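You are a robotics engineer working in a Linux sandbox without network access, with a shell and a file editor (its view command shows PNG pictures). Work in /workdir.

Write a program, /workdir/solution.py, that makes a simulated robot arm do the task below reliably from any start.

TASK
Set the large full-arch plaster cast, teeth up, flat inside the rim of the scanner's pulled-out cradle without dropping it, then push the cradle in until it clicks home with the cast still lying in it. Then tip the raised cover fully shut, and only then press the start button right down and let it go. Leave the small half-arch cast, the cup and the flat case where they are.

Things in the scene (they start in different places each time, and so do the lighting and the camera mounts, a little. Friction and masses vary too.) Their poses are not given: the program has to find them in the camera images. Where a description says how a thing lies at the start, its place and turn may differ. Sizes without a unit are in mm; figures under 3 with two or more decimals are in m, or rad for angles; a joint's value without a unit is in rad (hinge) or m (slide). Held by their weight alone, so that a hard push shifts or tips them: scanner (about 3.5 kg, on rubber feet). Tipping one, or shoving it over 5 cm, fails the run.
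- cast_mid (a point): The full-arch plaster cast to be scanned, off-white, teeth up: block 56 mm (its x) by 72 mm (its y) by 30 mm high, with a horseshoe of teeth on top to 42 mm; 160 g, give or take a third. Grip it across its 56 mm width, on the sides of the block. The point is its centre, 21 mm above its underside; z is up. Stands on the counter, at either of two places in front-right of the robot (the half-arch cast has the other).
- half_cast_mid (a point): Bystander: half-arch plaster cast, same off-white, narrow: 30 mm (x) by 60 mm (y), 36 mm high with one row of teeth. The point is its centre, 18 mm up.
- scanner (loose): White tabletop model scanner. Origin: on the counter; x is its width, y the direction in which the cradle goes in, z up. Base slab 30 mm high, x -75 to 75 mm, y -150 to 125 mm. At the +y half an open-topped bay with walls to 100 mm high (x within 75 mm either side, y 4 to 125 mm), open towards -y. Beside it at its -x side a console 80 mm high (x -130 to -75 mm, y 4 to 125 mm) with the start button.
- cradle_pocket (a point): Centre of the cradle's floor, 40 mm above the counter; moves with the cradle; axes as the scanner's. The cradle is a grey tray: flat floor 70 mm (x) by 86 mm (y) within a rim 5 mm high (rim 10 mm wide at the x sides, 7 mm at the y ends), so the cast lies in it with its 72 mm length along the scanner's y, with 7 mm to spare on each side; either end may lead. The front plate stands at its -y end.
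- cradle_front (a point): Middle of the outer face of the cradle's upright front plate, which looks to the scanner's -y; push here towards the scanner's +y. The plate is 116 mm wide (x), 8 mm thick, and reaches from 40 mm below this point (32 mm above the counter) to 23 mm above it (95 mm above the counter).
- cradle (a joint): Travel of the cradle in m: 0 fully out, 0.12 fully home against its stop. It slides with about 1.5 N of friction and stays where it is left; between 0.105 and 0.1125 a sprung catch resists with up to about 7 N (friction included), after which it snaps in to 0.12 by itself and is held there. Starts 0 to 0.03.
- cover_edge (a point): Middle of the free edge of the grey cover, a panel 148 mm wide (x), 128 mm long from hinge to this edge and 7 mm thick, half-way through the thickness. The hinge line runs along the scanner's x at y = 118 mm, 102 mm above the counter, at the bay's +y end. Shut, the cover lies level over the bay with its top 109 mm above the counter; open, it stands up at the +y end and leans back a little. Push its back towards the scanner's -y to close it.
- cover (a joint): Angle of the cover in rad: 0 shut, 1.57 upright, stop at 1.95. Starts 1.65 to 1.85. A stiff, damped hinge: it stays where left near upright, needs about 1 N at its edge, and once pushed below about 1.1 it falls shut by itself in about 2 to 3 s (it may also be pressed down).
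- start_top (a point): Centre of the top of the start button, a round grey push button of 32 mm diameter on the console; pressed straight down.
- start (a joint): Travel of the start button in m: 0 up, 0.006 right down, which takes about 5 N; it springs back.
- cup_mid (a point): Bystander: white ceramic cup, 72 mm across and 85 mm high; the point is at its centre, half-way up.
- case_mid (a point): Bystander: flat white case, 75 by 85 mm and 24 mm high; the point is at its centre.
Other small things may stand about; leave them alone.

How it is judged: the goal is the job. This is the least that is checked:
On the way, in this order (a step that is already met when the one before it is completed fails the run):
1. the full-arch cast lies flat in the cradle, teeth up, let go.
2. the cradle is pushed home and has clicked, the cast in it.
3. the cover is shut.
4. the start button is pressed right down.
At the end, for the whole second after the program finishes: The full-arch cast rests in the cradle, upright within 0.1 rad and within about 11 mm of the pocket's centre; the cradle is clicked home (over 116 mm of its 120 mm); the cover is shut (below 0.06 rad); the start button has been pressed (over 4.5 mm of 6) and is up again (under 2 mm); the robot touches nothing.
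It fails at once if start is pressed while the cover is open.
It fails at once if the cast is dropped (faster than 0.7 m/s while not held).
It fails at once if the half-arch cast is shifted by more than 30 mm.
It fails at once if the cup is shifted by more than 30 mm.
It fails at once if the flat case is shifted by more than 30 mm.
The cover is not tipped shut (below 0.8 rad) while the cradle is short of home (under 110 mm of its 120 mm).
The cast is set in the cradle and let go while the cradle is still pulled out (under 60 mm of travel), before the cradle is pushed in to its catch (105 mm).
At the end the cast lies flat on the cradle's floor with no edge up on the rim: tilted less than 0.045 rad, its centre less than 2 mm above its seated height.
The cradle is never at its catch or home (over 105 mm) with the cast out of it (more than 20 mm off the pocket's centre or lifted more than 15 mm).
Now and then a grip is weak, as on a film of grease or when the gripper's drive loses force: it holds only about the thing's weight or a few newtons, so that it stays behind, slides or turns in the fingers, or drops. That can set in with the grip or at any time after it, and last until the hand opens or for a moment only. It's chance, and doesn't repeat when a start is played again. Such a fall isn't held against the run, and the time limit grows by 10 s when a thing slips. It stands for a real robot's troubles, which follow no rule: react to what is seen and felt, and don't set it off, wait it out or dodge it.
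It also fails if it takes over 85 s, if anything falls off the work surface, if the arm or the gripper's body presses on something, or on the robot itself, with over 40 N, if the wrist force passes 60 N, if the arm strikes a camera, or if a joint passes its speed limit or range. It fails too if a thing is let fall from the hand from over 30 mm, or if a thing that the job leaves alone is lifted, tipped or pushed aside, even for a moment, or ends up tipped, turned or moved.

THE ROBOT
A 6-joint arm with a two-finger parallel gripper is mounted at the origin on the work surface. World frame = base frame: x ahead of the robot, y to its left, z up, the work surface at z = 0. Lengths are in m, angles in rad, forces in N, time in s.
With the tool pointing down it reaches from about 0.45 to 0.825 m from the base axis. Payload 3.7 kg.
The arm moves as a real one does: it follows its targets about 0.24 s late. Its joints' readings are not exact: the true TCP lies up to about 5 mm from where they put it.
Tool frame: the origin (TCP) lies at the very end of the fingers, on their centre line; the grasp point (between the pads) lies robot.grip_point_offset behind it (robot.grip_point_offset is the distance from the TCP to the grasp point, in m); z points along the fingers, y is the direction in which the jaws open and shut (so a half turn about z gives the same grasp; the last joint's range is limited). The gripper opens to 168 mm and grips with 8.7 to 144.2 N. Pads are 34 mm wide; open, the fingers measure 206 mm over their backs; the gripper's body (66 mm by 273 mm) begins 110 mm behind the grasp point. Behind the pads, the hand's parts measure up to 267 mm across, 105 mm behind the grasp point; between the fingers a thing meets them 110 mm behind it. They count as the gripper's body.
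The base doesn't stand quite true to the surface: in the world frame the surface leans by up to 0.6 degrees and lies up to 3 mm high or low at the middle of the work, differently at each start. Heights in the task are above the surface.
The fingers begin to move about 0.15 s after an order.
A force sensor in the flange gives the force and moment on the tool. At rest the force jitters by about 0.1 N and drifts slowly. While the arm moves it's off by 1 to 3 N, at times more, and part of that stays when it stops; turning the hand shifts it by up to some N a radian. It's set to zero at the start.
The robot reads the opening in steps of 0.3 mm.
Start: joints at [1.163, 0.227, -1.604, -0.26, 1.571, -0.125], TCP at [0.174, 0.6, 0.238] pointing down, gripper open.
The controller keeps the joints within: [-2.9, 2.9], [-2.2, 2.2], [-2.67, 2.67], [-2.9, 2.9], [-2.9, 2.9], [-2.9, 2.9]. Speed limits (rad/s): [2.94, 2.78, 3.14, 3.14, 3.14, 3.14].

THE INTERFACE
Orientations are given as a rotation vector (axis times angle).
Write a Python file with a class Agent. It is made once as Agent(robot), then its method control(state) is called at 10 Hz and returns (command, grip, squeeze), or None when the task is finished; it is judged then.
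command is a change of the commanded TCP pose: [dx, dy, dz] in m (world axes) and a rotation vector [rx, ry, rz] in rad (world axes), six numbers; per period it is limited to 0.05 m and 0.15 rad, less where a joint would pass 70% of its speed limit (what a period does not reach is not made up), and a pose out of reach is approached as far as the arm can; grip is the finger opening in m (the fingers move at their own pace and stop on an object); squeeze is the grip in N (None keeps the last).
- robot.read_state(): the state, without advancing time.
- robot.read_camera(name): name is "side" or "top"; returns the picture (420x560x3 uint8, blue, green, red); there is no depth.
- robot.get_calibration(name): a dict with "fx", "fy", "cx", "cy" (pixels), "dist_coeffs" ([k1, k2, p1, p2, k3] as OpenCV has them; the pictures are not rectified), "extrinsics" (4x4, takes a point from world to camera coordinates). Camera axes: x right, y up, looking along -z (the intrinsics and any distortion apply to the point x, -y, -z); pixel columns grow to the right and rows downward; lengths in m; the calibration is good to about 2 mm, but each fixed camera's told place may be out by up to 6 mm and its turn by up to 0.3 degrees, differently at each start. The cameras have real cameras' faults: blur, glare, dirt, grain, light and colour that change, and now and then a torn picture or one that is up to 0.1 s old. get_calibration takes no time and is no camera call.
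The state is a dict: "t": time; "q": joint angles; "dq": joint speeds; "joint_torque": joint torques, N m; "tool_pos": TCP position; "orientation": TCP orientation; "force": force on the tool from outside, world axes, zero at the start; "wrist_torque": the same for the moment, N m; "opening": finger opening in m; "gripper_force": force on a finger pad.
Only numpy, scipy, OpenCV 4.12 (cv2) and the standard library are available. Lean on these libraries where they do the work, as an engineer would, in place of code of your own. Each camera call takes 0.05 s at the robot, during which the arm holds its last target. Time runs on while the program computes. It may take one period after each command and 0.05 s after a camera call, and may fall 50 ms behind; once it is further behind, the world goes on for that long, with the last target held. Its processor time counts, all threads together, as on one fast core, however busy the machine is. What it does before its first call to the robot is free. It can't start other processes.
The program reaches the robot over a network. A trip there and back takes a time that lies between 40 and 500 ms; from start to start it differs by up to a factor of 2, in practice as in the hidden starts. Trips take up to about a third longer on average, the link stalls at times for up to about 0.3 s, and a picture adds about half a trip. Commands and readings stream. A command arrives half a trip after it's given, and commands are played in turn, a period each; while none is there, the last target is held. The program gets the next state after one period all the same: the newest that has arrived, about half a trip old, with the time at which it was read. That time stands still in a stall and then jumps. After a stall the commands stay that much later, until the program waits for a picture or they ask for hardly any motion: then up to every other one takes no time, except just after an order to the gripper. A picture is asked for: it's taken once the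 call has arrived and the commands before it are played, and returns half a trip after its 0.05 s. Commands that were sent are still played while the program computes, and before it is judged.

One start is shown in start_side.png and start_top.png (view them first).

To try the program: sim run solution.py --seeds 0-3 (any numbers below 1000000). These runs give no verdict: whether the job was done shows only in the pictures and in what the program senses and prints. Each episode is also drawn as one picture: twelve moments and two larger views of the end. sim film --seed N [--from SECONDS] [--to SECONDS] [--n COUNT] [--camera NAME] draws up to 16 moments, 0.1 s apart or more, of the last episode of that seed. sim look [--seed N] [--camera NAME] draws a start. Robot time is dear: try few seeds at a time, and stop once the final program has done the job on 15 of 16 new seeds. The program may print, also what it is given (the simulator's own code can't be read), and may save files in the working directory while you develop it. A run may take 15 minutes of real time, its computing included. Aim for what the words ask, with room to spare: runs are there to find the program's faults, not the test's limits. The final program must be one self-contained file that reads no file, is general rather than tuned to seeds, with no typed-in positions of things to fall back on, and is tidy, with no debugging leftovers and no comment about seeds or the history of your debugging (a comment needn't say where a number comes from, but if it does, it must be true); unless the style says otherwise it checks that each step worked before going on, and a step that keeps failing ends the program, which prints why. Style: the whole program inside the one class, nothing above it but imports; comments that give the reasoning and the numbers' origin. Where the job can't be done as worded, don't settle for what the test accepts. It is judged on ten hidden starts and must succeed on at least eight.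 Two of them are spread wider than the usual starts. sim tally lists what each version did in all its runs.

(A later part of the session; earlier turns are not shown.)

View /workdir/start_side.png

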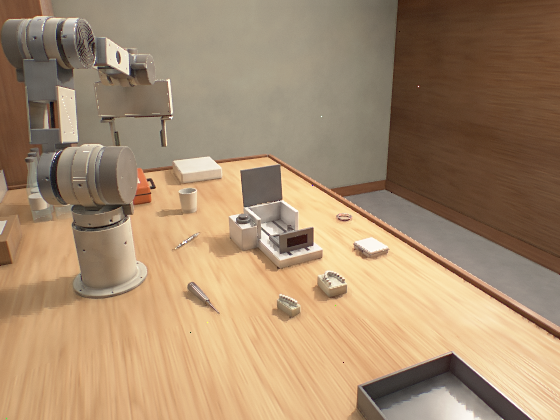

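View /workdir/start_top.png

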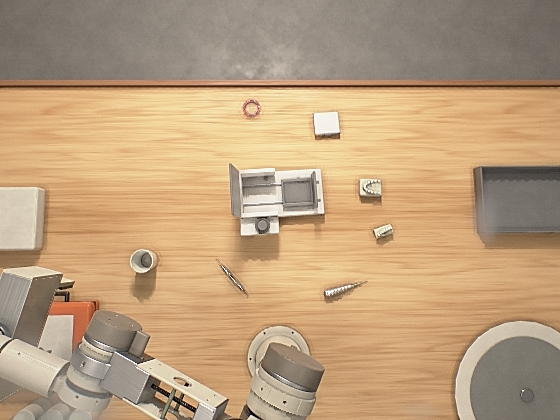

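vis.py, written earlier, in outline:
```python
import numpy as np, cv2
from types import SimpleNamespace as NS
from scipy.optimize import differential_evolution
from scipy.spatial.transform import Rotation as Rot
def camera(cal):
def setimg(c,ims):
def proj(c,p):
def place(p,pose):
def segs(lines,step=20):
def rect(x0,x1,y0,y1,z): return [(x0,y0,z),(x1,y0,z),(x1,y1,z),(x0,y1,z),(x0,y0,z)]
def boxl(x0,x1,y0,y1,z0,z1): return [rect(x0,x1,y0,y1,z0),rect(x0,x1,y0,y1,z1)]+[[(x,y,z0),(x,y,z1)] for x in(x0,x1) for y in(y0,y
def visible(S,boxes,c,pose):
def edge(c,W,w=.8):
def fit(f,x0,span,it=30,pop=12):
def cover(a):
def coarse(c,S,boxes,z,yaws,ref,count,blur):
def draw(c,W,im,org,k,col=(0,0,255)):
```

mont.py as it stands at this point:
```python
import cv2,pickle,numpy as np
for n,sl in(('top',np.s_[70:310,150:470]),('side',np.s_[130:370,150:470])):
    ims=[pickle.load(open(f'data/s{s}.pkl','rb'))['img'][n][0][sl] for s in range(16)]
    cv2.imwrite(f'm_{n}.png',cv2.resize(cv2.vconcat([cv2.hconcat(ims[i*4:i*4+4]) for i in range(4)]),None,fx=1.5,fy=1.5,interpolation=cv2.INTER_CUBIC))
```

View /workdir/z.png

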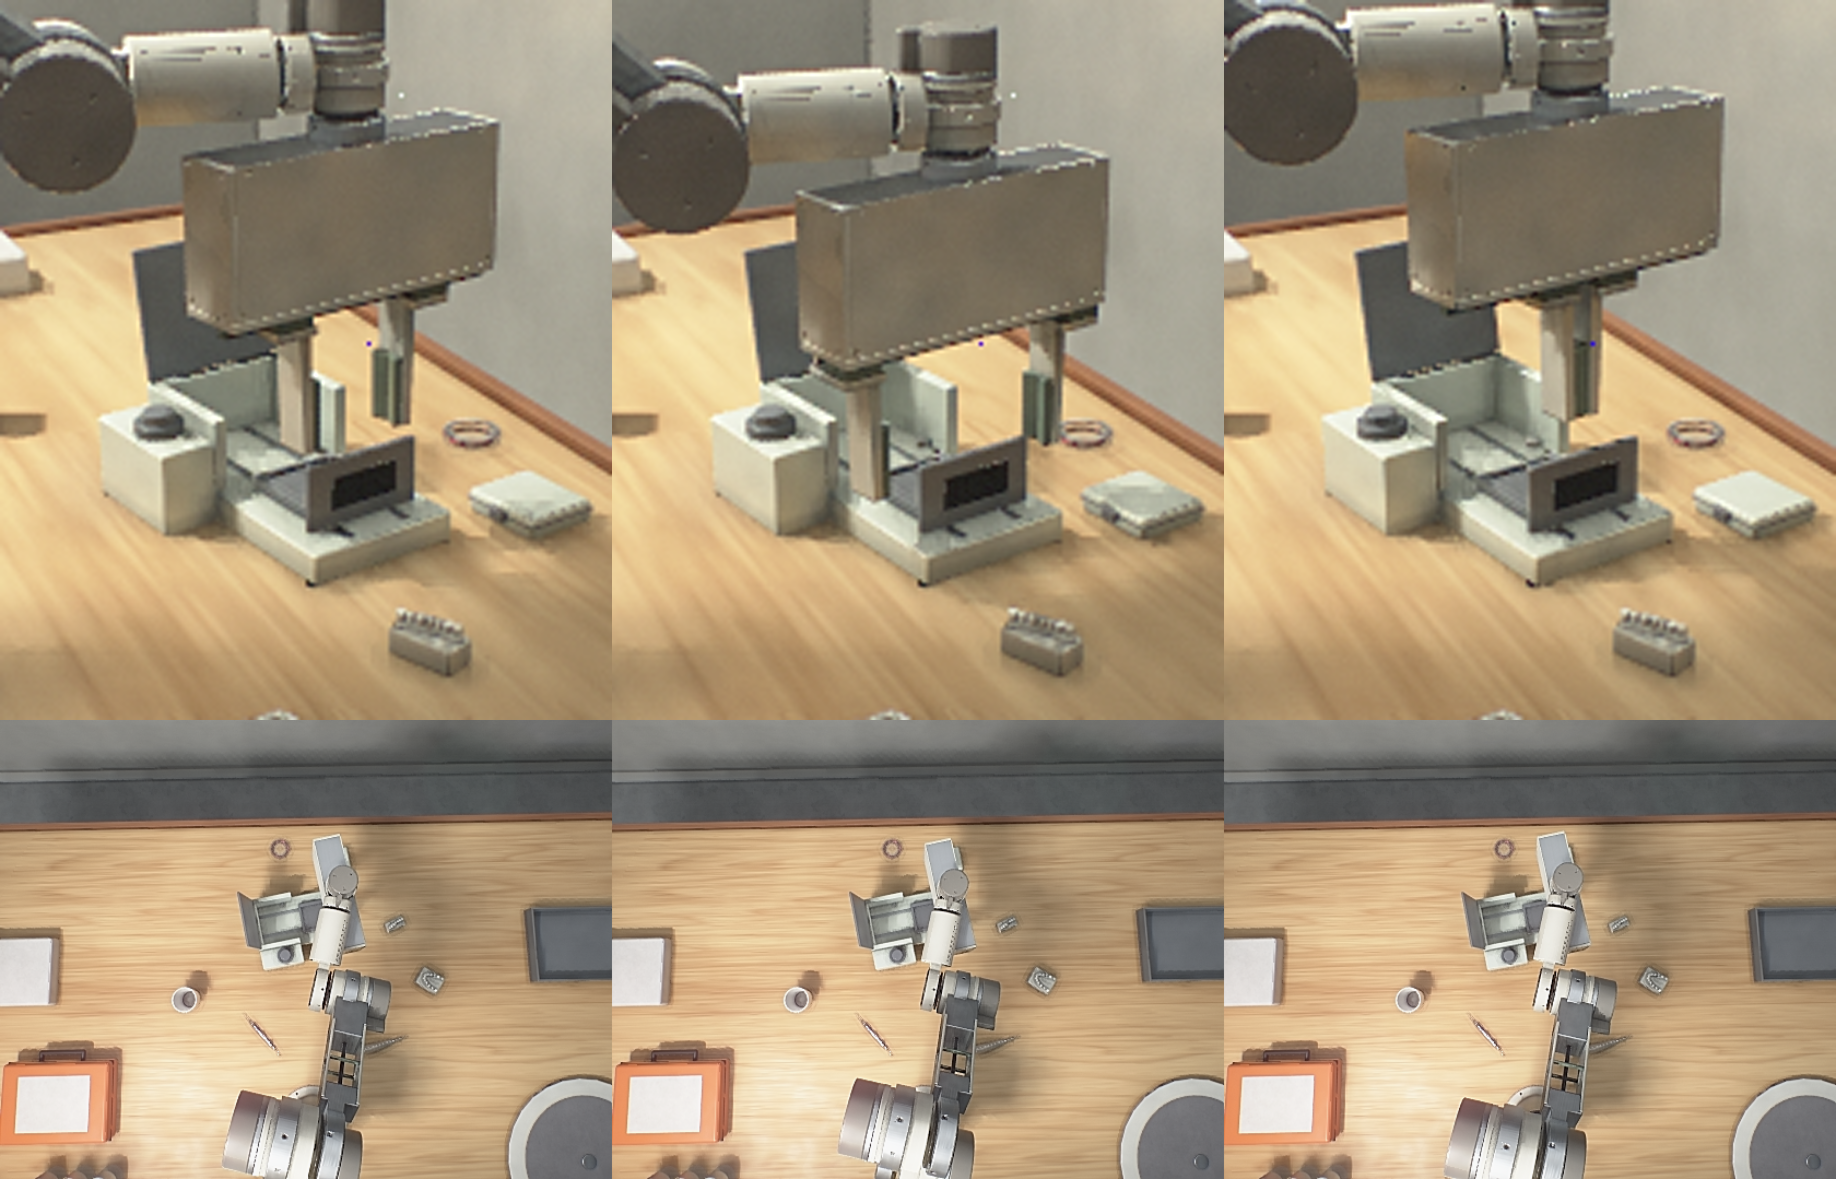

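```bash
cd /workdir; cat > t3.py <<'E'
from vis import *
import pickle
L,P=pickle.load(open('exp.pkl','rb'));d=pickle.load(open('data/s1.pkl','rb'))
sts=[[l[1] for l in L if l[0]==t][-1] for t in('go','open','shut')]
rows=[]
for st,pic in list(zip(sts,P))[:2]:
    ya=Rot.from_rotvec(st['orientation']).apply([0,1,0]);pose=np.r_[st['tool_pos'],np.arctan2(-ya[1],-ya[0])]
    h=st['opening']*500
    B=[(-136.5,136.5,-33,33,121.5,240),(h,h+19,-17,17,0,50),(-h-19,-h,-17,17,0,50),(h+7,h+19,-13,13,50,115),(-h-19,-h-7,-13,13,50,115)]
    row=[]
    for n,im in zip(('side','top'),pic):
        c=camera(d['cal'][n]);setimg(c,[im])
        V=visible(segs(sum([boxl(*b) for b in B],[])),B,c,pose)
        z,o=crop(c,pose[:3]+[0,0,.13 if n=='side' else .2],125,125,8); draw(c,place(V,pose),z,o,8);row.append(z)
    rows.append(cv2.hconcat(row))
cv2.imwrite('z.png',cv2.vconcat(rows))
E
python3 t3.py
```

View /workdir/z.png

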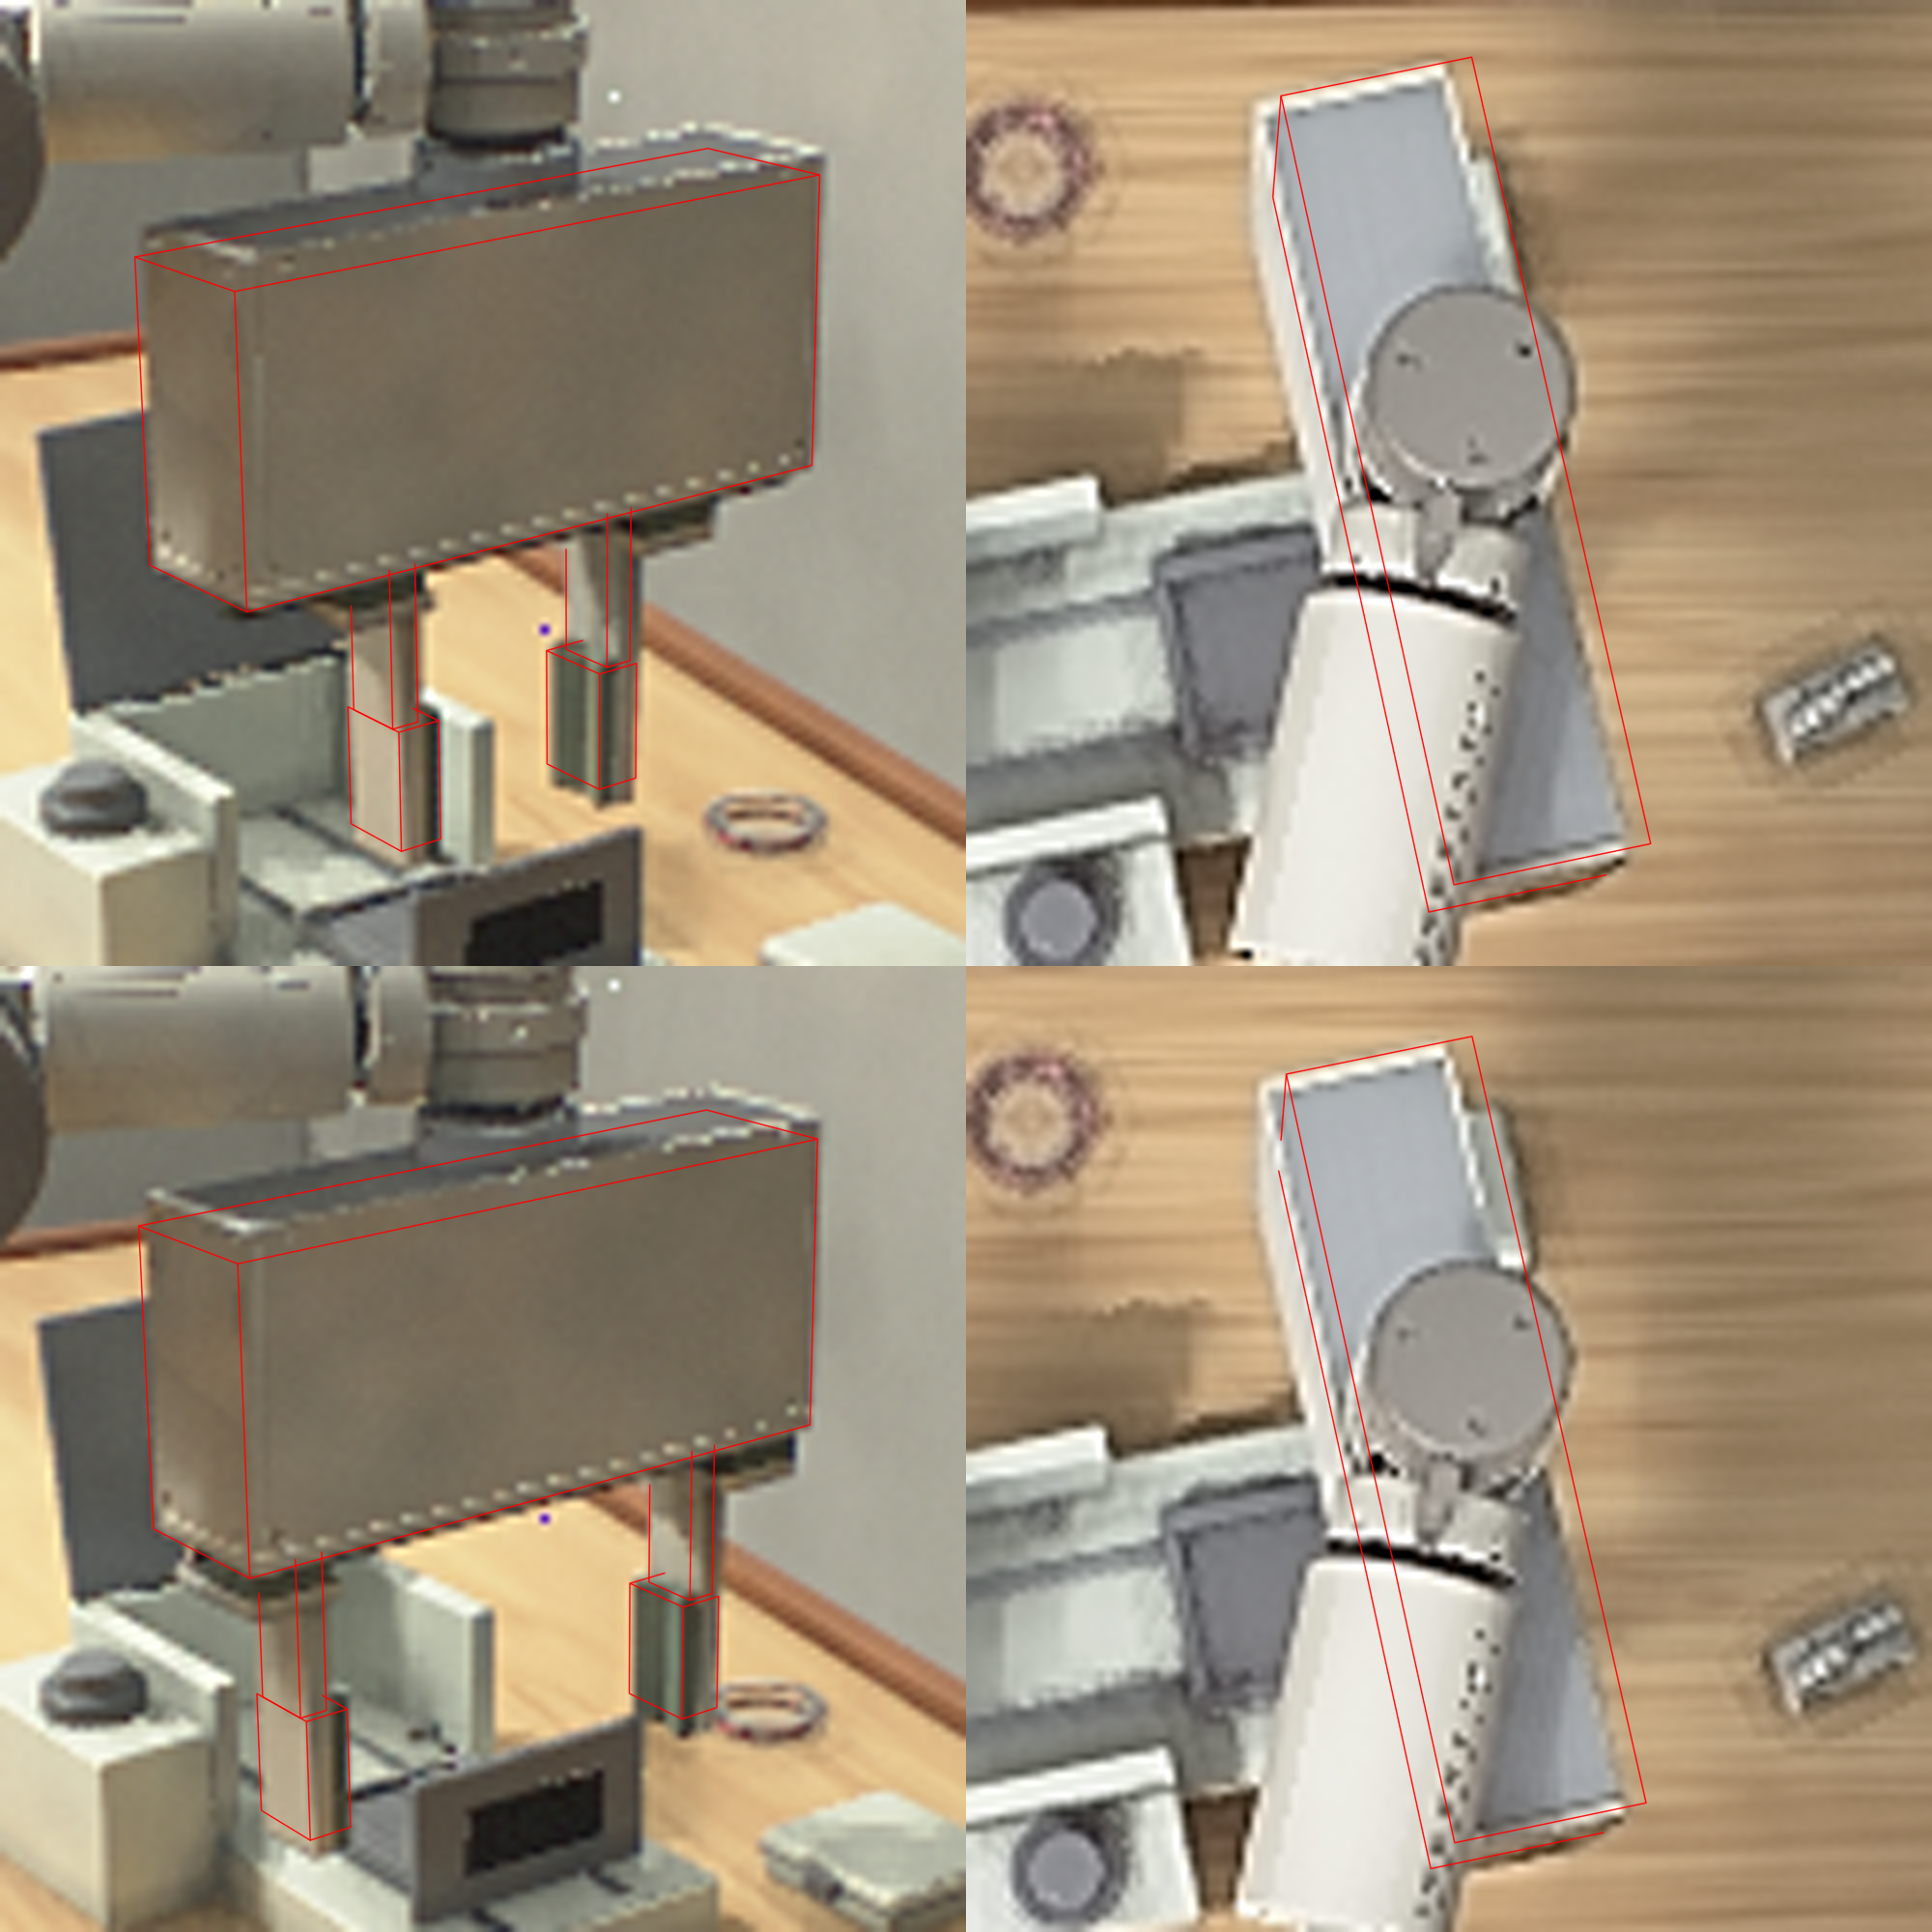

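```bash
cd /workdir; cat > solution.py <<'E'
from types import SimpleNamespace

import cv2
import numpy as np
from scipy.optimize import differential_evolution
from scipy.spatial.transform import Rotation


class Agent:
    """Loads the full-arch cast into the scanner, shuts the scanner and starts it.

    Seeing. A pixel covers 3 mm, so things are located by fitting whole edge models of their
    known shapes, which averages to about a millimetre. A pose is (x, y, z, yaw, pitch, roll).

    Frames. Camera and joint errors together exceed the cradle's 7 mm of play. So the top camera
    defines the "scene" frame, the side camera is brought to agree with it on the scanner, and
    the hand itself is then located in that frame. Those errors cancel between hand and target.

    Acting. The job is one generator that yields a command per control period.
    """

    class Failure(Exception):
        """A step that cannot be made to work."""

    PERIOD = 0.1
    TRIES = 3

    # Shapes, in mm; boxes are (x0, x1, y0, y1, z0, z1). Sizes are the task's, except these, which
    # were measured in rectified pictures: wall thickness, the plate's window, the button's
    # place, the pocket's place at zero travel, the teeth, and the heights of the hand's parts.
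    BODY_BOXES = [(-75, 75, -150, 125, 0, 30), (-130, -75, 4, 125, 0, 80),
                  (-75, -63, 4, 125, 0, 100), (63, 75, 4, 125, 0, 100), (-75, 75, 113, 125, 0, 100)]
    BODY_LINES = [
        [(-75, 4, 30), (-75, -150, 30), (75, -150, 30), (75, 4, 30)],
        [(-75, 4, 3), (-75, -150, 3), (75, -150, 3), (75, 125, 3)],
        [(-75, 4, 80), (-130, 4, 80), (-130, 125, 80), (-75, 125, 80)],
        [(-75, 4, 3), (-130, 4, 3), (-130, 125, 3)],
        [(-75, 125, 100), (-75, 4, 100), (-63, 4, 100), (-63, 113, 100),
         (63, 113, 100), (63, 4, 100), (75, 4, 100), (75, 125, 100)],
        [(-75, -150, 3), (-75, -150, 30)], [(75, -150, 3), (75, -150, 30)],
        [(-130, 4, 3), (-130, 4, 80)], [(-130, 125, 3), (-130, 125, 80)],
        [(75, 4, 30), (75, 4, 100)], [(63, 4, 30), (63, 4, 100)], [(-63, 4, 30), (-63, 4, 100)]]
    # The cradle, with y counted from the pocket's centre. Outlines run anticlockwise round
    # something darker than its surroundings.
    CRADLE_BOXES = [(-58, 58, -58, -50, 32, 95), (-45, 45, -50, 50, 32, 45)]
    TRAY_OUTLINE = [(45, 50, 45), (-45, 50, 45)]
    WINDOW_OUTLINE = [(-34, -58, 51), (34, -58, 51), (34, -58, 79), (-34, -58, 79), (-34, -58, 51)]
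    CAST_BOX = (-28, 28, -36, 36, 0, 30)
    TEETH = [(20, -25), (20, -13), (17.5, -1.5), (15, 8), (11, 16), (6.5, 22), (2, 25)]  # one side
    HAND_BOX = (-136.5, 136.5, -33, 33, 128, 256)
    PAD_HEIGHT = 58

    # Places on the scanner, in m.
    POCKET_OUT_Y = -0.070
    POCKET_FLOOR = 0.040
    PLATE_FRONT = -0.058         # from the pocket's centre
    BUTTON = (-0.102, 0.055, 0.099)

    CAST_WIDTH = 0.056
    FINGER_HALF_WIDTH = 0.017
    OPEN = 0.072                 # 8 mm spare each side: the other cast may stand close by
    SQUEEZE = 35.0               # ample for a cast of 2 N
    GRIP_HEIGHT = 0.012          # fingertips over the cast's underside: 7 mm clear of the rim
    CARRY_HEIGHT = 0.130         # the cast clears the 95 mm plate even if it sinks in the fingers
    TRAVEL_HEIGHT = 0.280        # 50 mm over the upright cover

    def __init__(self, robot):
        cv2.setNumThreads(1)     # processor time counts for all threads, so more only add overhead
        self.robot = robot
        self.state = None
        self.job = self.run()
        self.opening, self.squeeze = 0.168, self.SQUEEZE
        self.offset = np.zeros(3)    # the hand's place in the scene less the robot's reading of it
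        self.body = self.segments(self.BODY_LINES)
        self.cast_edges = self.segments(self.box_lines(self.CAST_BOX), step=15)
        self.teeth = self.tooth_samples()

    def control(self, state):
        self.state = state
        try:
            return next(self.job), self.opening, self.squeeze
        except StopIteration:
            return None

    # ------------------------------------------------------------------ the job

    def run(self):
        self.target = np.array(self.state["tool_pos"])
        self.attitude = Rotation.from_rotvec(self.state["orientation"])
        self.yaw = self.hand_yaw() % (2 * np.pi)
        self.top, self.side = self.cameras = [self.camera(name) for name in ("top", "side")]
        try:
            yield from self.load_cast(self.survey())
            yield from self.push_cradle_home()
            yield from self.shut_cover()
            yield from self.press_start()
            print("Done: cast loaded, cradle home, cover shut, start pressed.")
        except self.Failure as failure:
            print(f"Stopped: {failure}.")

    def survey(self):
        """Finds the scanner and returns the cast's pose, with the arm still out of the way."""
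        for _ in range(self.TRIES):
            self.look(frames=3)
            if self.find_scanner():
                self.travel = self.cradle_travel(-0.01, 0.05)
                cast = self.find_cast()
                if cast is not None:
                    return cast
        raise self.Failure("the scanner and the full-arch cast were not both found")

    def load_cast(self, cast):
        self.opening = self.OPEN
        yield from self.rise(self.TRAVEL_HEIGHT)
        yield from self.swing(self.pocket(self.TRAVEL_HEIGHT) + self.along(-0.03), self.scanner[3])
        yield from self.move(self.pocket(self.CARRY_HEIGHT) + self.along(-0.03))
        yield from self.register_hand()
        self.scanner_offset = self.offset
        for _ in range(self.TRIES + 1):
            if (yield from self.pick(cast)):
                yield from self.place(cast)
            self.offset = self.scanner_offset
            yield from self.stand_back()
            self.look()
            self.track_scanner()
            self.travel = self.cradle_travel(-0.01, 0.07)
            cast = self.find_cast()
            if cast is None:
                raise self.Failure("the cast is not to be seen teeth up")
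            if self.seated(cast):
                return
            print("The cast is not seated in the cradle; taking it again.")
        raise self.Failure("the cast would not seat in the cradle")

    def pick(self, cast):
        """Grips the cast at its middle and lifts it. Returns whether it came along."""
        self.opening = self.OPEN
        grip = self.transform([0, 0, self.GRIP_HEIGHT], cast)[0]
        yield from self.swing([*grip[:2], self.CARRY_HEIGHT], cast[3])
        yield from self.register_hand()
        yield from self.move(grip + [0, 0, 0.045])
        if (yield from self.move(grip, speed=0.05, max_force=8)):
            print("The fingers met something beside the cast.")
            return False
        yield from self.settle()
        yield from self.set_fingers(0)
        if not self.holding():
            print("The fingers did not close on the cast's width.")
            yield from self.set_fingers(self.OPEN)
            return False
        return True

    def place(self, cast):
        start = self.here()
        yield from self.move([*start[:2], self.CARRY_HEIGHT], speed=0.2)
        self.offset = self.scanner_offset
        yield from self.swing(self.pocket(self.CARRY_HEIGHT), self.scanner[3], speed=0.3)
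        yield from self.settle(0.003)
        seat = self.POCKET_FLOOR + self.GRIP_HEIGHT
        yield from self.move(self.pocket(seat + 0.012), speed=0.1, max_force=6)
        yield from self.settle()
        yield from self.creep([0, 0, -1], 0.017, 0.006, 2.5)
        yield from self.set_fingers(self.OPEN)

    def holding(self):
        return abs(self.state["opening"] - self.CAST_WIDTH) < 0.003

    def push_cradle_home(self):
        def behind_plate(travel, z=0.055):
            y = self.POCKET_OUT_Y + travel + self.PLATE_FRONT - self.FINGER_HALF_WIDTH
            return self.on_scanner(0, y, z)

        self.opening = 0.03
        for _ in range(self.TRIES):
            yield from self.swing(behind_plate(self.travel - 0.012, self.CARRY_HEIGHT), self.scanner[3])
            yield from self.move(behind_plate(self.travel - 0.012), max_force=8)
            yield from self.move(behind_plate(max(self.travel, 0.097)), speed=0.05, max_force=10)
            yield from self.settle()
            yield from self.creep(self.along(1), 0.020, 0.008, 11)
            yield from self.move(behind_plate(0.095))
            yield from self.stand_back()
            self.look()
            self.track_scanner()
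            self.travel = self.cradle_travel(-0.01, 0.13)
            if self.travel > 0.1155:
                return
        raise self.Failure("the cradle would not click home")

    def shut_cover(self):
        for _ in range(self.TRIES):
            yield from self.rise(self.TRAVEL_HEIGHT)
            yield from self.swing(self.on_scanner(0, 0.195, self.TRAVEL_HEIGHT), self.scanner[3])
            yield from self.move(self.on_scanner(0, 0.195, 0.195))
            yield from self.move(self.on_scanner(0, 0.060, 0.195), speed=0.09, max_force=10)
            yield from self.rise(self.TRAVEL_HEIGHT)
            yield from self.stand_back()
            for _ in range(4):
                self.look()
                if self.cover_angle() < 0.04:
                    return
                yield from self.wait(0.3)
        raise self.Failure("the cover would not shut")

    def press_start(self):
        self.opening = 0
        x, y, z = self.BUTTON
        yield from self.swing(self.on_scanner(x, y, 0.16), self.scanner[3])
        yield from self.move(self.on_scanner(x, y, z + 0.007))
        yield from self.settle()
        yield from self.creep([0, 0, -1], 0.020, 0.005, 9)
        yield from self.rise(0.16)
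        yield from self.settle()

    # ------------------------------------------------------------------ places

    def on_scanner(self, x, y, z):
        return self.transform([x, y, z], self.scanner)[0]

    def pocket(self, z):
        return self.on_scanner(0, self.POCKET_OUT_Y + self.travel, z)

    def along(self, distance):
        """A step in the direction in which the cradle goes in."""
        return self.on_scanner(0, distance, 0) - self.scanner[:3]

    def seated(self, cast):
        corners = self.transform([(x, y, 0) for x in (-0.028, 0.028) for y in (-0.036, 0.036)], cast)[0]
        local = Rotation.from_euler("z", -self.scanner[3]).apply(corners - self.pocket(self.POCKET_FLOOR))
        self.note("seat", local.mean(0), (np.array([0.035, 0.043]) - np.abs(local[:, :2])).min(0))
        return bool(np.all(np.abs(local[:, :2]) < [0.034, 0.042]))

    def note(self, *a):
        pass

    # ------------------------------------------------------------------ moving

    def here(self):
        """The fingertips' measured place in the scene."""
        return self.state["tool_pos"] + self.offset

    def hand_yaw(self):
        """The measured direction of the jaws' line, which plays the part of a thing's x axis."""
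        x, y, _ = Rotation.from_rotvec(self.state["orientation"]).apply([0, -1, 0])
        return np.arctan2(y, x)

    def command(self, target, yaw):
        """The step from the last commanded pose to this one (robot frame, fingers down)."""
        attitude = Rotation.from_euler("ZY", [yaw + np.pi / 2, np.pi])
        step = np.r_[target - self.target, (attitude * self.attitude.inv()).as_rotvec()]
        self.target, self.yaw, self.attitude = np.array(target), yaw, attitude
        return step

    def wait(self, seconds):
        for _ in range(round(seconds / self.PERIOD)):
            yield np.zeros(6)

    def ramp(self, distance, speed, turn=0.0):
        """Smooth-step shares of a move, one per period; its peak speed is 1.5 times the mean."""
        seconds = max(distance / speed, np.sqrt(6 * distance / 1.5), abs(turn) / 0.9, 0.2)
        share = np.linspace(0, 1, int(np.ceil(seconds / self.PERIOD)) + 1)[1:]
        return share ** 2 * (3 - 2 * share)

    def move(self, point, speed=0.25, max_force=np.inf):
        """A straight move. Returns True if it was cut short by a force."""
        start, goal = self.target, point - self.offset
        force = self.state["force"]
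        for share in self.ramp(np.linalg.norm(goal - start), speed):
            yield self.command(start + share * (goal - start), self.yaw)
            if np.linalg.norm(self.state["force"] - force) > max_force:
                yield self.command(self.state["tool_pos"], self.yaw)
                return True
        return False

    def rise(self, height):
        x, y, z = self.target + self.offset
        if z < height - 0.001:
            yield from self.move(np.array([x, y, height]))

    def swing(self, point, yaw, speed=0.4):
        """A move on an arc about the base, which unlike a chord stays within reach."""
        def polar(p):
            return np.array([np.hypot(p[0], p[1]), np.arctan2(p[1], p[0]), p[2]])

        start, goal = polar(self.target), polar(point - self.offset)
        # A half turn gives the same grasp: keep near the scanner's yaw, unless the last joint
        # (azimuth + 1.45 - yaw, with the arm's sideways offset) would come near its 2.9 limit.
        yaw -= np.pi * np.round((yaw - self.scanner[3]) / np.pi)
        if goal[1] + 1.45 - yaw > 2.7:
            yaw += np.pi
        first_yaw, change = self.yaw, goal - start
        distance = np.linalg.norm(change * [1, max(start[0], goal[0]), 1])
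        for share in self.ramp(distance, speed, yaw - first_yaw):
            radius, azimuth, z = start + share * change
            yield self.command([radius * np.cos(azimuth), radius * np.sin(azimuth), z],
                               first_yaw + share * (yaw - first_yaw))

    def settle(self, tolerance=0.0015):
        for _ in range(25):
            if np.linalg.norm(self.state["tool_pos"] - self.target) < tolerance:
                return
            yield np.zeros(6)
        raise self.Failure("the arm did not reach its target")

    def creep(self, direction, distance, speed, max_force):
        direction = np.array(direction, float)
        start, force = self.target, self.state["force"]
        while True:
            if (force - self.state["force"]) @ direction > max_force:
                self.note("contact", self.here())
                yield self.command(self.target - direction * ((self.target - self.state["tool_pos"]) @ direction), self.yaw)
                return True
            sent, reached = (self.target - start) @ direction, (self.state["tool_pos"] - start) @ direction
            if reached > distance - 0.001:
                return False
            step = np.clip(min(reached + 0.55 * speed, distance) - sent, 0, speed * self.PERIOD)
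            yield self.command(self.target + step * direction, self.yaw)

    def set_fingers(self, opening):
        self.opening = opening
        yield from self.wait(0.7)

    def stand_back(self):
        """Takes the hand out of both cameras' lines to the scanner."""
        yield from self.rise(self.CARRY_HEIGHT)
        yield from self.swing(self.on_scanner(0, -0.27, 0.24), self.scanner[3])
        yield from self.settle(0.03)

    # ------------------------------------------------------------------ finding things

    def find_scanner(self):
        guess = self.search(self.body, self.BODY_BOXES, 0.06, np.arange(-0.8, 0.81, 0.07), 1.3, 1)[0]
        self.scanner, self.travel = guess, 0.015
        top_score = self.track_scanner(0.015, 0.08)
        # The side camera's error is, near enough, a shift and a roll of its picture.
        pixels = self.project(self.side, self.transform(self.visible_body(self.side), self.scanner))[0]
        centre = pixels.mean((0, 1))

        def warps(trials):
            cos, sin = np.cos(trials[:, 2]), np.sin(trials[:, 2])
            turn = np.stack([cos, -sin, sin, cos], 1).reshape(-1, 2, 2)
            return np.dstack([turn, trials[:, :2] + centre - turn @ centre])

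        def score(trials):
            warp = warps(trials)[:, None]
            return self.contrast(self.side, pixels @ warp[..., :2].swapaxes(-1, -2) + warp[..., None, :, 2])

        best, side_score = self.maximise(score, np.zeros(3), [9, 9, 0.02])
        self.side.matrix = np.vstack([warps(best[None])[0], [0, 0, 1]]) @ self.side.matrix
        self.note("scanner", self.scanner, top_score, side_score, best)
        return top_score + side_score > 0.75

    def visible_body(self, camera):
        return self.visible(camera, self.body, self.scanner, self.scanner_boxes())

    def scanner_boxes(self):
        y = 1000 * (self.POCKET_OUT_Y + self.travel)
        return np.vstack([self.BODY_BOXES, np.add(self.CRADLE_BOXES, [0, 0, y, y, 0, 0])])

    def track_scanner(self, reach=0.006, turn=0.03):
        edges = self.visible_body(self.top)
        self.scanner, score = self.fit(lambda poses: self.edge_score(self.top, edges, poses),
                                       self.scanner, [reach, reach, 0, turn, 0, 0])
        self.note("track", self.scanner, score)
        return score

    def cradle_travel(self, least, most):
        travels = np.arange(least, most, 0.0005)
        poses = self.scanner + np.outer(self.POCKET_OUT_Y + travels, np.r_[self.along(1), 0, 0, 0])
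        tray = self.edge_score(self.top, self.segments([self.TRAY_OUTLINE]), poses, dark_inside=True)
        window = self.edge_score(self.side, self.segments([self.WINDOW_OUTLINE]), poses, dark_inside=True)
        self.note("cradle", travels[np.argmax(tray + window)], travels[tray.argmax()], travels[window.argmax()], tray.max(), window.max())
        return travels[np.argmax(tray + window)]

    def cover_angle(self):
        angles = np.arange(-0.04, 1.97, 0.01)
        outline = self.segments([[(-74, -10, 7), (-74, -128, 7), (74, -128, 7), (74, -10, 7)]])
        poses = np.zeros((len(angles), 6))
        poses[:, :3], poses[:, 3], poses[:, 5] = self.on_scanner(0, 0.118, 0.102), self.scanner[3], -angles
        score = sum(self.edge_score(camera, outline, poses) for camera in self.cameras)
        self.note("cover", angles[score.argmax()], score.max(), score[angles < .04].max(), score[angles > .1].max())
        return angles[score.argmax()]

    def find_cast(self):
        top_face = self.segments(self.box_lines(self.CAST_BOX)[:1], step=15)
        found = []
        for guess in self.search(top_face, [self.CAST_BOX], 0.03, np.arange(0, np.pi, 0.13), 0.8, 8):
            for half_turn in (0, np.pi):
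                pose = guess + [0, 0, 0, half_turn, 0, 0]
                found.append(self.fit(lambda p: self.edge_score(self.top, top_face, p) + self.teeth_score(self.top, p),
                                      pose, [0.007, 0.007, 0, 0.15, 0, 0], rounds=8))
        found.sort(key=lambda f: -f[1])
        pose, score = found[0]
        self.note("cands", [f[1] for f in found[:4]])
        local = Rotation.from_euler("z", -self.scanner[3]).apply(pose[:3] - self.scanner[:3])
        on_scanner = abs(local[0]) < 0.075 and -0.15 < local[1] < 0.125
        if on_scanner:
            pose[:3] += (self.top.eye - pose[:3]) * self.POCKET_FLOOR / self.top.eye[2]
        cameras = [self.top] if on_scanner else self.cameras
        edges = [self.visible(c, self.cast_edges, pose, [self.CAST_BOX]) for c in cameras]
        pose, score2 = self.fit(lambda p: sum(self.edge_score(c, e, p) + 0.5 * self.teeth_score(c, p) for c, e in zip(cameras, edges)),
                                pose, [0.004, 0.004, 0 if on_scanner else 0.008, 0.08, 0, 0])
        self.note("cast", pose, score2)
        return pose if score > 0.55 else None

    def register_hand(self):
        yield from self.settle()
        self.look()
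        self.offset, score = self.find_hand()

    def find_hand(self):
        gap = 500 * self.state["opening"]
        boxes = [self.HAND_BOX, (gap, gap + 19, -17, 17, 0, self.PAD_HEIGHT), (-gap - 19, -gap, -17, 17, 0, self.PAD_HEIGHT)]
        edges = self.segments([line for box in boxes for line in self.box_lines(box)])
        told = np.r_[self.state["tool_pos"], self.hand_yaw(), 0, 0]
        seen = [self.visible(camera, edges, told, boxes) for camera in self.cameras]
        pose, score = self.fit(lambda p: sum(self.edge_score(c, e, p) for c, e in zip(self.cameras, seen)),
                               told, [0.02, 0.02, 0.014, 0, 0, 0], rounds=40)
        self.note("hand", (pose - told)[:3], score)
        return (pose - told)[:3], score

    # ------------------------------------------------------------------ pictures

    def camera(self, name):
        told = self.robot.get_calibration(name)
        lens = np.array([[told["fx"], 0, told["cx"]], [0, told["fy"], told["cy"]], [0, 0, 1]])
        extrinsics = np.array(told["extrinsics"])
        return SimpleNamespace(name=name, lens=lens, distortion=np.array(told["dist_coeffs"]),
                               matrix=lens @ np.diag([1, -1, -1]) @ extrinsics[:3],
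                               eye=np.linalg.inv(extrinsics)[:3, 3], picture=None)

    def look(self, frames=1):
        """Takes both cameras' pictures as log brightness and two log colour ratios.

        Logs make contrast independent of exposure, and the ratios show white against wood while
        ignoring shadows. The median of several frames removes grain and torn pictures.
        """
        mix = np.float32([[0.33, 0.33, 0.33], [1.2, 0, -1.2], [-0.5, 1, -0.5]])
        for camera in self.cameras:
            picture = np.median([self.robot.read_camera(camera.name) for _ in range(frames)], axis=0)
            picture = cv2.undistort(picture.astype(np.float32), camera.lens, camera.distortion)
            camera.picture = cv2.transform(np.log(cv2.GaussianBlur(picture, (0, 0), 0.7) + 25), mix)

    @staticmethod
    def project(camera, points):
        scaled = points @ camera.matrix[:, :3].T + camera.matrix[:, 3]
        return scaled[..., :2] / scaled[..., 2:]

    @staticmethod
    def sample(camera, pixels):
        grid = pixels.reshape(len(pixels), -1, 2).astype(np.float32)
        values = cv2.remap(camera.picture, grid, None, cv2.INTER_LINEAR, borderMode=cv2.BORDER_REPLICATE)
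        return values.reshape(*pixels.shape[:-1], 3)

    def contrast(self, camera, pixels, dark_inside=False):
        """Mean contrast across segments (trial, segment, end, xy) for each trial, from 0 to 1.

        Each segment's share saturates, so that a few glaring edges cannot outvote the rest.
        """
        start, run = pixels[:, :, 0], pixels[:, :, 1] - pixels[:, :, 0]
        normal = run[..., ::-1] * [-0.8, 0.8] / np.linalg.norm(run, axis=-1, keepdims=True)
        points = [start + share * run for share in (0.15, 0.38, 0.62, 0.85)]
        step = sum(self.sample(camera, p + normal) - self.sample(camera, p - normal) for p in points) / 4
        size = step[..., 0] if dark_inside else np.linalg.norm(step, axis=-1)
        return np.mean(size / (np.abs(size) + 0.15), axis=1)

    def edge_score(self, camera, edges, poses, dark_inside=False):
        return self.contrast(camera, self.project(camera, self.transform(edges, poses)), dark_inside)

    def teeth_score(self, camera, poses):
        """How much brighter the horseshoe's teeth are than the plaster beside them, -1 to 1."""
        light = self.sample(camera, self.project(camera, self.transform(self.teeth, poses)))[..., 0]
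        ridge = light[..., 0] - light[..., 1:].mean(-1)
        return np.mean(ridge / (np.abs(ridge) + 0.08), axis=1)

    def search(self, edges, boxes, height, yaws, blur, count):
        """Rough poses of the best matches anywhere in reach, from the top picture.

        The picture is rectified onto a level plane and its edge directions, as doubled angles
        so that their sign drops out, are correlated with the model's at each yaw.
        """
        cell, corner, size = 0.003, np.array([0.2, -0.65]), (240, 420)   # the arm's front sector
        plane = self.top.matrix @ [[cell, 0, corner[0]], [0, cell, corner[1]], [0, 0, height], [0, 0, 1]]
        flat = cv2.warpPerspective(self.top.picture, plane, size, flags=cv2.INTER_LINEAR | cv2.WARP_INVERSE_MAP,
                                   borderMode=cv2.BORDER_REPLICATE)
        dx, dy = cv2.Sobel(flat, -1, 1, 0) / 4, cv2.Sobel(flat, -1, 0, 1) / 4
        field = np.dstack([(dx * dx - dy * dy).sum(2), (2 * dx * dy).sum(2)])
        field = cv2.GaussianBlur(field / ((dx * dx + dy * dy).sum(2, keepdims=True) + 0.15 ** 2), (0, 0), blur)
        middle = np.array(size) / 2
        scores = []
        for yaw in yaws:
            pose = np.r_[corner + cell * middle, 0, yaw, 0, 0]
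            pixels = self.project(self.top, self.transform(self.visible(self.top, edges, pose, boxes), pose))[0]
            cells = cv2.perspectiveTransform(pixels, np.linalg.inv(plane)) - middle
            run = cells[:, 1] - cells[:, 0]
            doubled = 2 * np.arctan2(run[:, 0], -run[:, 1])
            half = int(np.abs(cells).max()) + 2
            template = np.zeros((2 * half + 1, 2 * half + 1, 2), np.float32)
            for share in np.linspace(0.1, 0.9, 5):
                column, row = np.rint(cells[:, 0] + share * run + half).astype(int).T
                np.add.at(template, (row, column), np.c_[np.cos(doubled), np.sin(doubled)] / len(run))
            padded = cv2.copyMakeBorder(field, half, half, half, half, cv2.BORDER_CONSTANT)
            scores.append(cv2.matchTemplate(padded, template, cv2.TM_CCORR))
        scores = np.array(scores)
        best = scores.max(0)
        rows, columns = np.indices(best.shape)
        radius = np.hypot(corner[0] + cell * columns, corner[1] + cell * rows)
        best[(radius < 0.36) | (radius > 0.86)] = -1
        poses = []
        for _ in range(count):
            column, row = cv2.minMaxLoc(best)[3]
            poses.append(np.r_[corner + cell * np.array([column, row]), 0, yaws[scores[:, row, column].argmax()], 0, 0])
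            cv2.circle(best, (column, row), 8, -1, cv2.FILLED)
        return poses

    @staticmethod
    def maximise(score, guess, reach, rounds=25):
        result = differential_evolution(lambda trials: -score(guess + trials.T), [(-r, r) for r in reach],
                                        x0=np.zeros(len(guess)), maxiter=rounds, popsize=12, tol=0,
                                        mutation=(0.4, 0.8), recombination=0.9, polish=False,
                                        vectorized=True, updating="deferred", seed=0)
        return guess + result.x, -result.fun

    def fit(self, score, pose, reach, rounds=25):
        """The best pose within reach of this one, and its score; a reach of 0 fixes a coordinate."""
        free = np.eye(6)[np.nonzero(reach)]
        change, best = self.maximise(lambda changes: score(pose + changes @ free),
                                     np.zeros(len(free)), free @ reach, rounds)
        return pose + change @ free, best

    # ------------------------------------------------------------------ shapes

    @staticmethod
    def transform(points, poses):
        """Model points placed at each of the poses; the first axis of the result is the pose."""
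        points, poses = np.asarray(points, float), np.atleast_2d(poses)
        turns = Rotation.from_euler("ZYX", poses[:, 3:]).as_matrix()
        placed = points.reshape(-1, 3) @ turns.swapaxes(1, 2) + poses[:, None, :3]
        return placed.reshape(len(poses), *points.shape)

    @staticmethod
    def box_lines(box):
        x0, x1, y0, y1, z0, z1 = box
        ring = [(x0, y0), (x1, y0), (x1, y1), (x0, y1), (x0, y0)]
        return [[(*p, z) for p in ring] for z in (z1, z0)] + [[(*p, z0), (*p, z1)] for p in ring[1:]]

    @staticmethod
    def segments(lines, step=20):
        """Polylines in mm, cut into short segments (segment, end, xyz) in m."""
        pieces = []
        for line in lines:
            for start, end in zip(line, line[1:]):
                count = max(1, round(np.linalg.norm(np.subtract(end, start)) / step))
                points = np.linspace(start, end, count + 1)
                pieces += zip(points, points[1:])
        return np.array(pieces) / 1000

    def tooth_samples(self):
        """For each tooth its crown and a point 5.5 mm to either side of the arch, in m."""
        half = np.array(self.TEETH)
        arch = np.vstack([half, half[::-1] * [-1, 1]])
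        tangent = np.gradient(arch, axis=0)
        normal = tangent[:, ::-1] * [1, -1] / np.linalg.norm(tangent, axis=1, keepdims=True)
        flat = arch[:, None] + normal[:, None] * [[0], [5.5], [-5.5]]
        return np.insert(flat, 2, 39, axis=2) / 1000

    def visible(self, camera, edges, pose, boxes):
        """The edges that no box hides from the camera and that are not seen end on."""
        eye = Rotation.from_euler("ZYX", pose[3:]).inv().apply(camera.eye - pose[:3])
        middles = edges.mean(1)[:, None]
        bounds = np.reshape(boxes, (-1, 3, 2)) / 1000 + [3e-4, -3e-4]    # shrunk, not to hide their own edges
        crossings = (bounds - middles[..., None]) / (eye - middles)[..., None]
        hidden = (crossings.min(-1).max(-1).clip(0) < crossings.max(-1).min(-1)).any(1)
        pixels = self.project(camera, self.transform(edges, pose))[0]
        return edges[~hidden & (np.linalg.norm(pixels[:, 1] - pixels[:, 0], axis=1) > 2)]
E
cat > wrap.txt <<'E'


import pickle, time, os
Base = Agent
class Spy:
    def __init__(s, r, a): s.r=r; s.a=a
    def __getattr__(s, k): return getattr(s.r, k)
    def read_camera(s, n):
        im=s.r.read_camera(n); s.a.looks[-1]['img'][n].append(im); return im
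class Agent(Base):
    def __init__(s, r):
        s.looks=[]; s.log=[]; s.notes=[]
        super().__init__(Spy(r, s))
    def stack(s):
        g=s.job; n=[]
        while g is not None and hasattr(g,'gi_code'): n.append(g.gi_code.co_name); g=g.gi_yieldfrom
        return '/'.join(n[1:])
    def look(s, *a, **k):
        import sys
        s.looks.append(dict(st=s.state, img={'top':[],'side':[]}, by=sys._getframe(1).f_code.co_name, offset=s.offset))
        return super().look(*a, **k)
    def note(s, *a):
        t='%.1f '%s.state['t']+' '.join(x if isinstance(x,str) else str(np.round(x,4).tolist()) for x in a); s.notes.append(t); print(t)
    def control(s, st):
        out=super().control(st)
        s.log.append((s.stack(), st, s.target.copy(), s.opening, s.offset, getattr(s,'scanner',None)))
        if out is None or 84.5<st['t']<84.75:
            pickle.dump(dict(log=s.log,looks=s.looks,notes=s.notes,cal={n:s.robot.get_calibration(n) for n in('top','side')}),open('/workdir/runs/new_%d.pkl'%os.getpid(),'wb'))
        return out
E
cat > go.sh <<'E'
#!/bin/bash
mkdir -p runs; cat solution.py wrap.txt > dev.py
for s in "$@"; do sim run dev.py --seeds $s | grep -v '^1 run'; mv runs/new_*.pkl runs/r$s.pkl; done
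E
chmod +x go.sh
cat > off.py <<'E'
import pickle,numpy as np,cv2,time,importlib
from solution import Agent
np.set_printoptions(suppress=True,linewidth=200)
class Fake:
    def __init__(s,cal): s.cal=cal
    def get_calibration(s,n): return s.cal[n]
    def set(s,img): s.img=img; s.i=0
    def read_camera(s,n): s.i+=1; return s.img[n][s.i%len(s.img[n])]
class A(Agent):
    quiet=False
    def note(s,*a):
        if not s.quiet: print('   ',*[x if isinstance(x,str) else np.round(x,4).tolist() for x in a])
def make(cal,img,st=None):
    r=Fake(cal);r.set(img);a=A(r);a.state=st;a.top,a.side=a.cameras=[a.camera(n) for n in('top','side')];return a
if __name__=='__main__':
    for s in range(16):
        d=pickle.load(open(f'data/s{s}.pkl','rb'));a=make(d['cal'],d['img']);t=time.time();print(s);a.survey();print('    t',time.time()-t)
E
OMP_NUM_THREADS=1 python3 off.py | grep -v track
```

```text
0
    scanner [0.6028, 0.0284, 0.0, -0.1976, 0.0, 0.0] 0.6283 0.549 [-1.4729, 0.3795, 0.008]
    cradle 0.022 0.023 0.0195 0.4717999994754791 0.7595000267028809
    cands [1.4102, 0.9274, 0.837, 0.7672]
    cast [0.4931, -0.2091, -0.0, 0.9645, 0.0, 0.0] 1.7784
    t 1.1324844360351562
1
    scanner [0.5842, 0.0453, 0.0, 0.1849, 0.0, 0.0] 0.6502 0.4941 [3.7865, 2.9155, 0.0141]
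    cradle 0.0095 0.0105 0.0075 0.5033000111579895 0.7179999947547913
    cands [1.3574, 0.8747, 0.8609, 0.8163]
    cast [0.3972, -0.35, -0.0008, 5.7681, 0.0, 0.0] 1.6567
    t 1.0512194633483887
2
    scanner [0.5089, 0.1682, 0.0, -0.1638, 0.0, 0.0] 0.6925 0.5094 [-1.3593, -0.5417, -0.0029]
    cradle 0.0125 0.012 0.016 0.569599986076355 0.7440000176429749
    cands [1.3077, 0.8879, 0.8776, 0.8652]
    cast [0.48, -0.4067, -0.0017, 6.1186, 0.0, 0.0] 1.7122
    t 1.171365737915039
3
    scanner [0.6225, 0.1204, 0.0, 0.0401, 0.0, 0.0] 0.6532 0.5257 [0.2413, 1.8903, 0.0038]
    cradle 0.001 -0.001 0.0025 0.4952999949455261 0.7257999777793884
    cands [1.3446, 0.9102, 0.91, 0.8784]
    cast [0.4834, -0.2218, 0.001, 5.5626, 0.0, 0.0] 1.7545
    t 1.3378314971923828
4
    scanner [0.6079, 0.125, 0.0, -0.1709, 0.0, 0.0] 0.6729 0.5417 [-0.036, -0.2837, 0.0073]
    cradle 0.0185 0.0185 0.016 0.6151000261306763 0.6948999762535095
    cands [1.3501, 1.0374, 0.9168, 0.8852]
    cast [0.5566, -0.3385, 0.0027, 6.1621, 0.0, 0.0] 1.5509
    t 1.326866865158081
5
    scanner [0.6482, -0.0044, 0.0, -0.0897, 0.0, 0.0] 0.6063 0.4409 [-0.0603, -0.6127, 0.0019]
    cradle -0.001 -0.001 -0.002 0.4943999946117401 0.7660999894142151
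    cands [1.3033, 0.8744, 0.8547, 0.7506]
    cast [0.5295, -0.2244, -0.0, 0.6658, 0.0, 0.0] 1.5693
    t 1.3245816230773926
6
    scanner [0.5651, 0.1694, 0.0, -0.047, 0.0, 0.0] 0.6415 0.501 [1.1358, -1.3985, 0.0076]
    cradle 0.03 0.0295 0.0305 0.5759000182151794 0.7400000095367432
    cands [1.3436, 0.9126, 0.892, 0.8735]
    cast [0.5647, -0.2166, 0.0047, 5.5524, 0.0, 0.0] 1.6858
    t 1.3425052165985107
7
    scanner [0.5305, 0.0049, 0.0, -0.1004, 0.0, 0.0] 0.7013 0.5127 [-1.996, -0.7215, 0.0108]
    cradle 0.007 0.008 0.005 0.47290000319480896 0.5616999864578247
    cands [1.3618, 1.0395, 0.9273, 0.9257]
    cast [0.6237, -0.2893, 0.0034, 6.2313, 0.0, 0.0] 1.5319
    t 1.320192813873291
8
    scanner [0.6024, 0.0606, 0.0, 0.1161, 0.0, 0.0] 0.6452 0.4685 [0.1054, 1.8773, 0.0084]
    cradle 0.03 0.0315 0.025 0.6273000240325928 0.7257999777793884
    cands [1.307, 0.9689, 0.9243, 0.8591]
    cast [0.5638, -0.2695, 0.0036, 6.2136, 0.0, 0.0] 1.5913
    t 1.3209547996520996
9
    scanner [0.5796, 0.1018, 0.0, 0.1038, 0.0, 0.0] 0.5728 0.5261 [-3.8537, 1.0636, 0.0032]
    cradle 0.016 0.015 0.0195 0.4343000054359436 0.6920999884605408
    cands [0.963, 0.791, 0.7564, 0.7188]
    cast [0.618, -0.2086, 0.0029, 6.0135, 0.0, 0.0] 1.459
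    t 1.2091405391693115
10
    scanner [0.5247, 0.0074, 0.0, -0.1429, 0.0, 0.0] 0.6928 0.5164 [-0.7665, -2.0289, 0.0036]
    cradle 0.016 0.0165 0.014 0.5127000212669373 0.5964999794960022
    cands [1.3327, 1.0565, 0.8569, 0.8469]
    cast [0.6363, -0.3248, 0.0016, 0.8478, 0.0, 0.0] 1.6695
    t 1.342646598815918
11
    scanner [0.5502, 0.0365, 0.0, -0.1864, 0.0, 0.0] 0.3959 0.5306 [1.7815, -0.7976, -0.0042]
    cradle 0.006 0.0065 0.003 0.3093000054359436 0.6220999956130981
    cands [0.7809, 0.6837, 0.645, 0.6424]
    cast [0.3771, 0.3864, -0.0041, 6.1741, 0.0, 0.0] 0.8571
    t 1.3735311031341553
12
    scanner [0.4591, 0.2373, 0.0, -0.124, 0.0, 0.0] 0.6824 0.5549 [-3.1844, 0.0661, -0.0101]
    cradle 0.0145 0.019 0.005 0.6274999976158142 0.7078999876976013
    cands [1.3133, 0.9382, 0.9367, 0.9355]
    cast [0.6506, -0.2242, 0.0018, 0.8816, 0.0, 0.0] 1.7113
    t 1.3462646007537842
13
    scanner [0.5426, 0.1344, 0.0, -0.0983, 0.0, 0.0] 0.651 0.5469 [-2.0139, 0.6251, 0.0129]
    cradle 0.0005 0.0005 0.001 0.6431000232696533 0.7128000259399414
    cands [1.4071, 0.8239, 0.8136, 0.7792]
    cast [0.474, -0.2048, 0.0023, 0.6813, 0.0, 0.0] 1.7229
    t 1.3457744121551514
14
    scanner [0.5607, 0.1474, 0.0, 0.1529, 0.0, 0.0] 0.665 0.5498 [0.6231, 1.8314, 0.0008]
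    cradle 0.0215 0.022 0.018 0.5938000082969666 0.7099000215530396
    cands [1.3722, 1.1243, 1.001, 0.911]
    cast [0.4952, -0.2063, 0.0032, 0.4198, 0.0, 0.0] 1.7861
    t 1.3652329444885254
15
    scanner [0.5351, 0.1604, 0.0, -0.1828, 0.0, 0.0] 0.6986 0.5109 [0.5665, 1.4653, 0.0069]
    cradle 0.0185 0.019 0.012 0.6172999739646912 0.621399998664856
    cands [1.2501, 1.0047, 0.9932, 0.9767]
    cast [0.6316, -0.2921, -0.0009, 0.9433, 0.0, 0.0] 1.621
    t 1.3994572162628174
```

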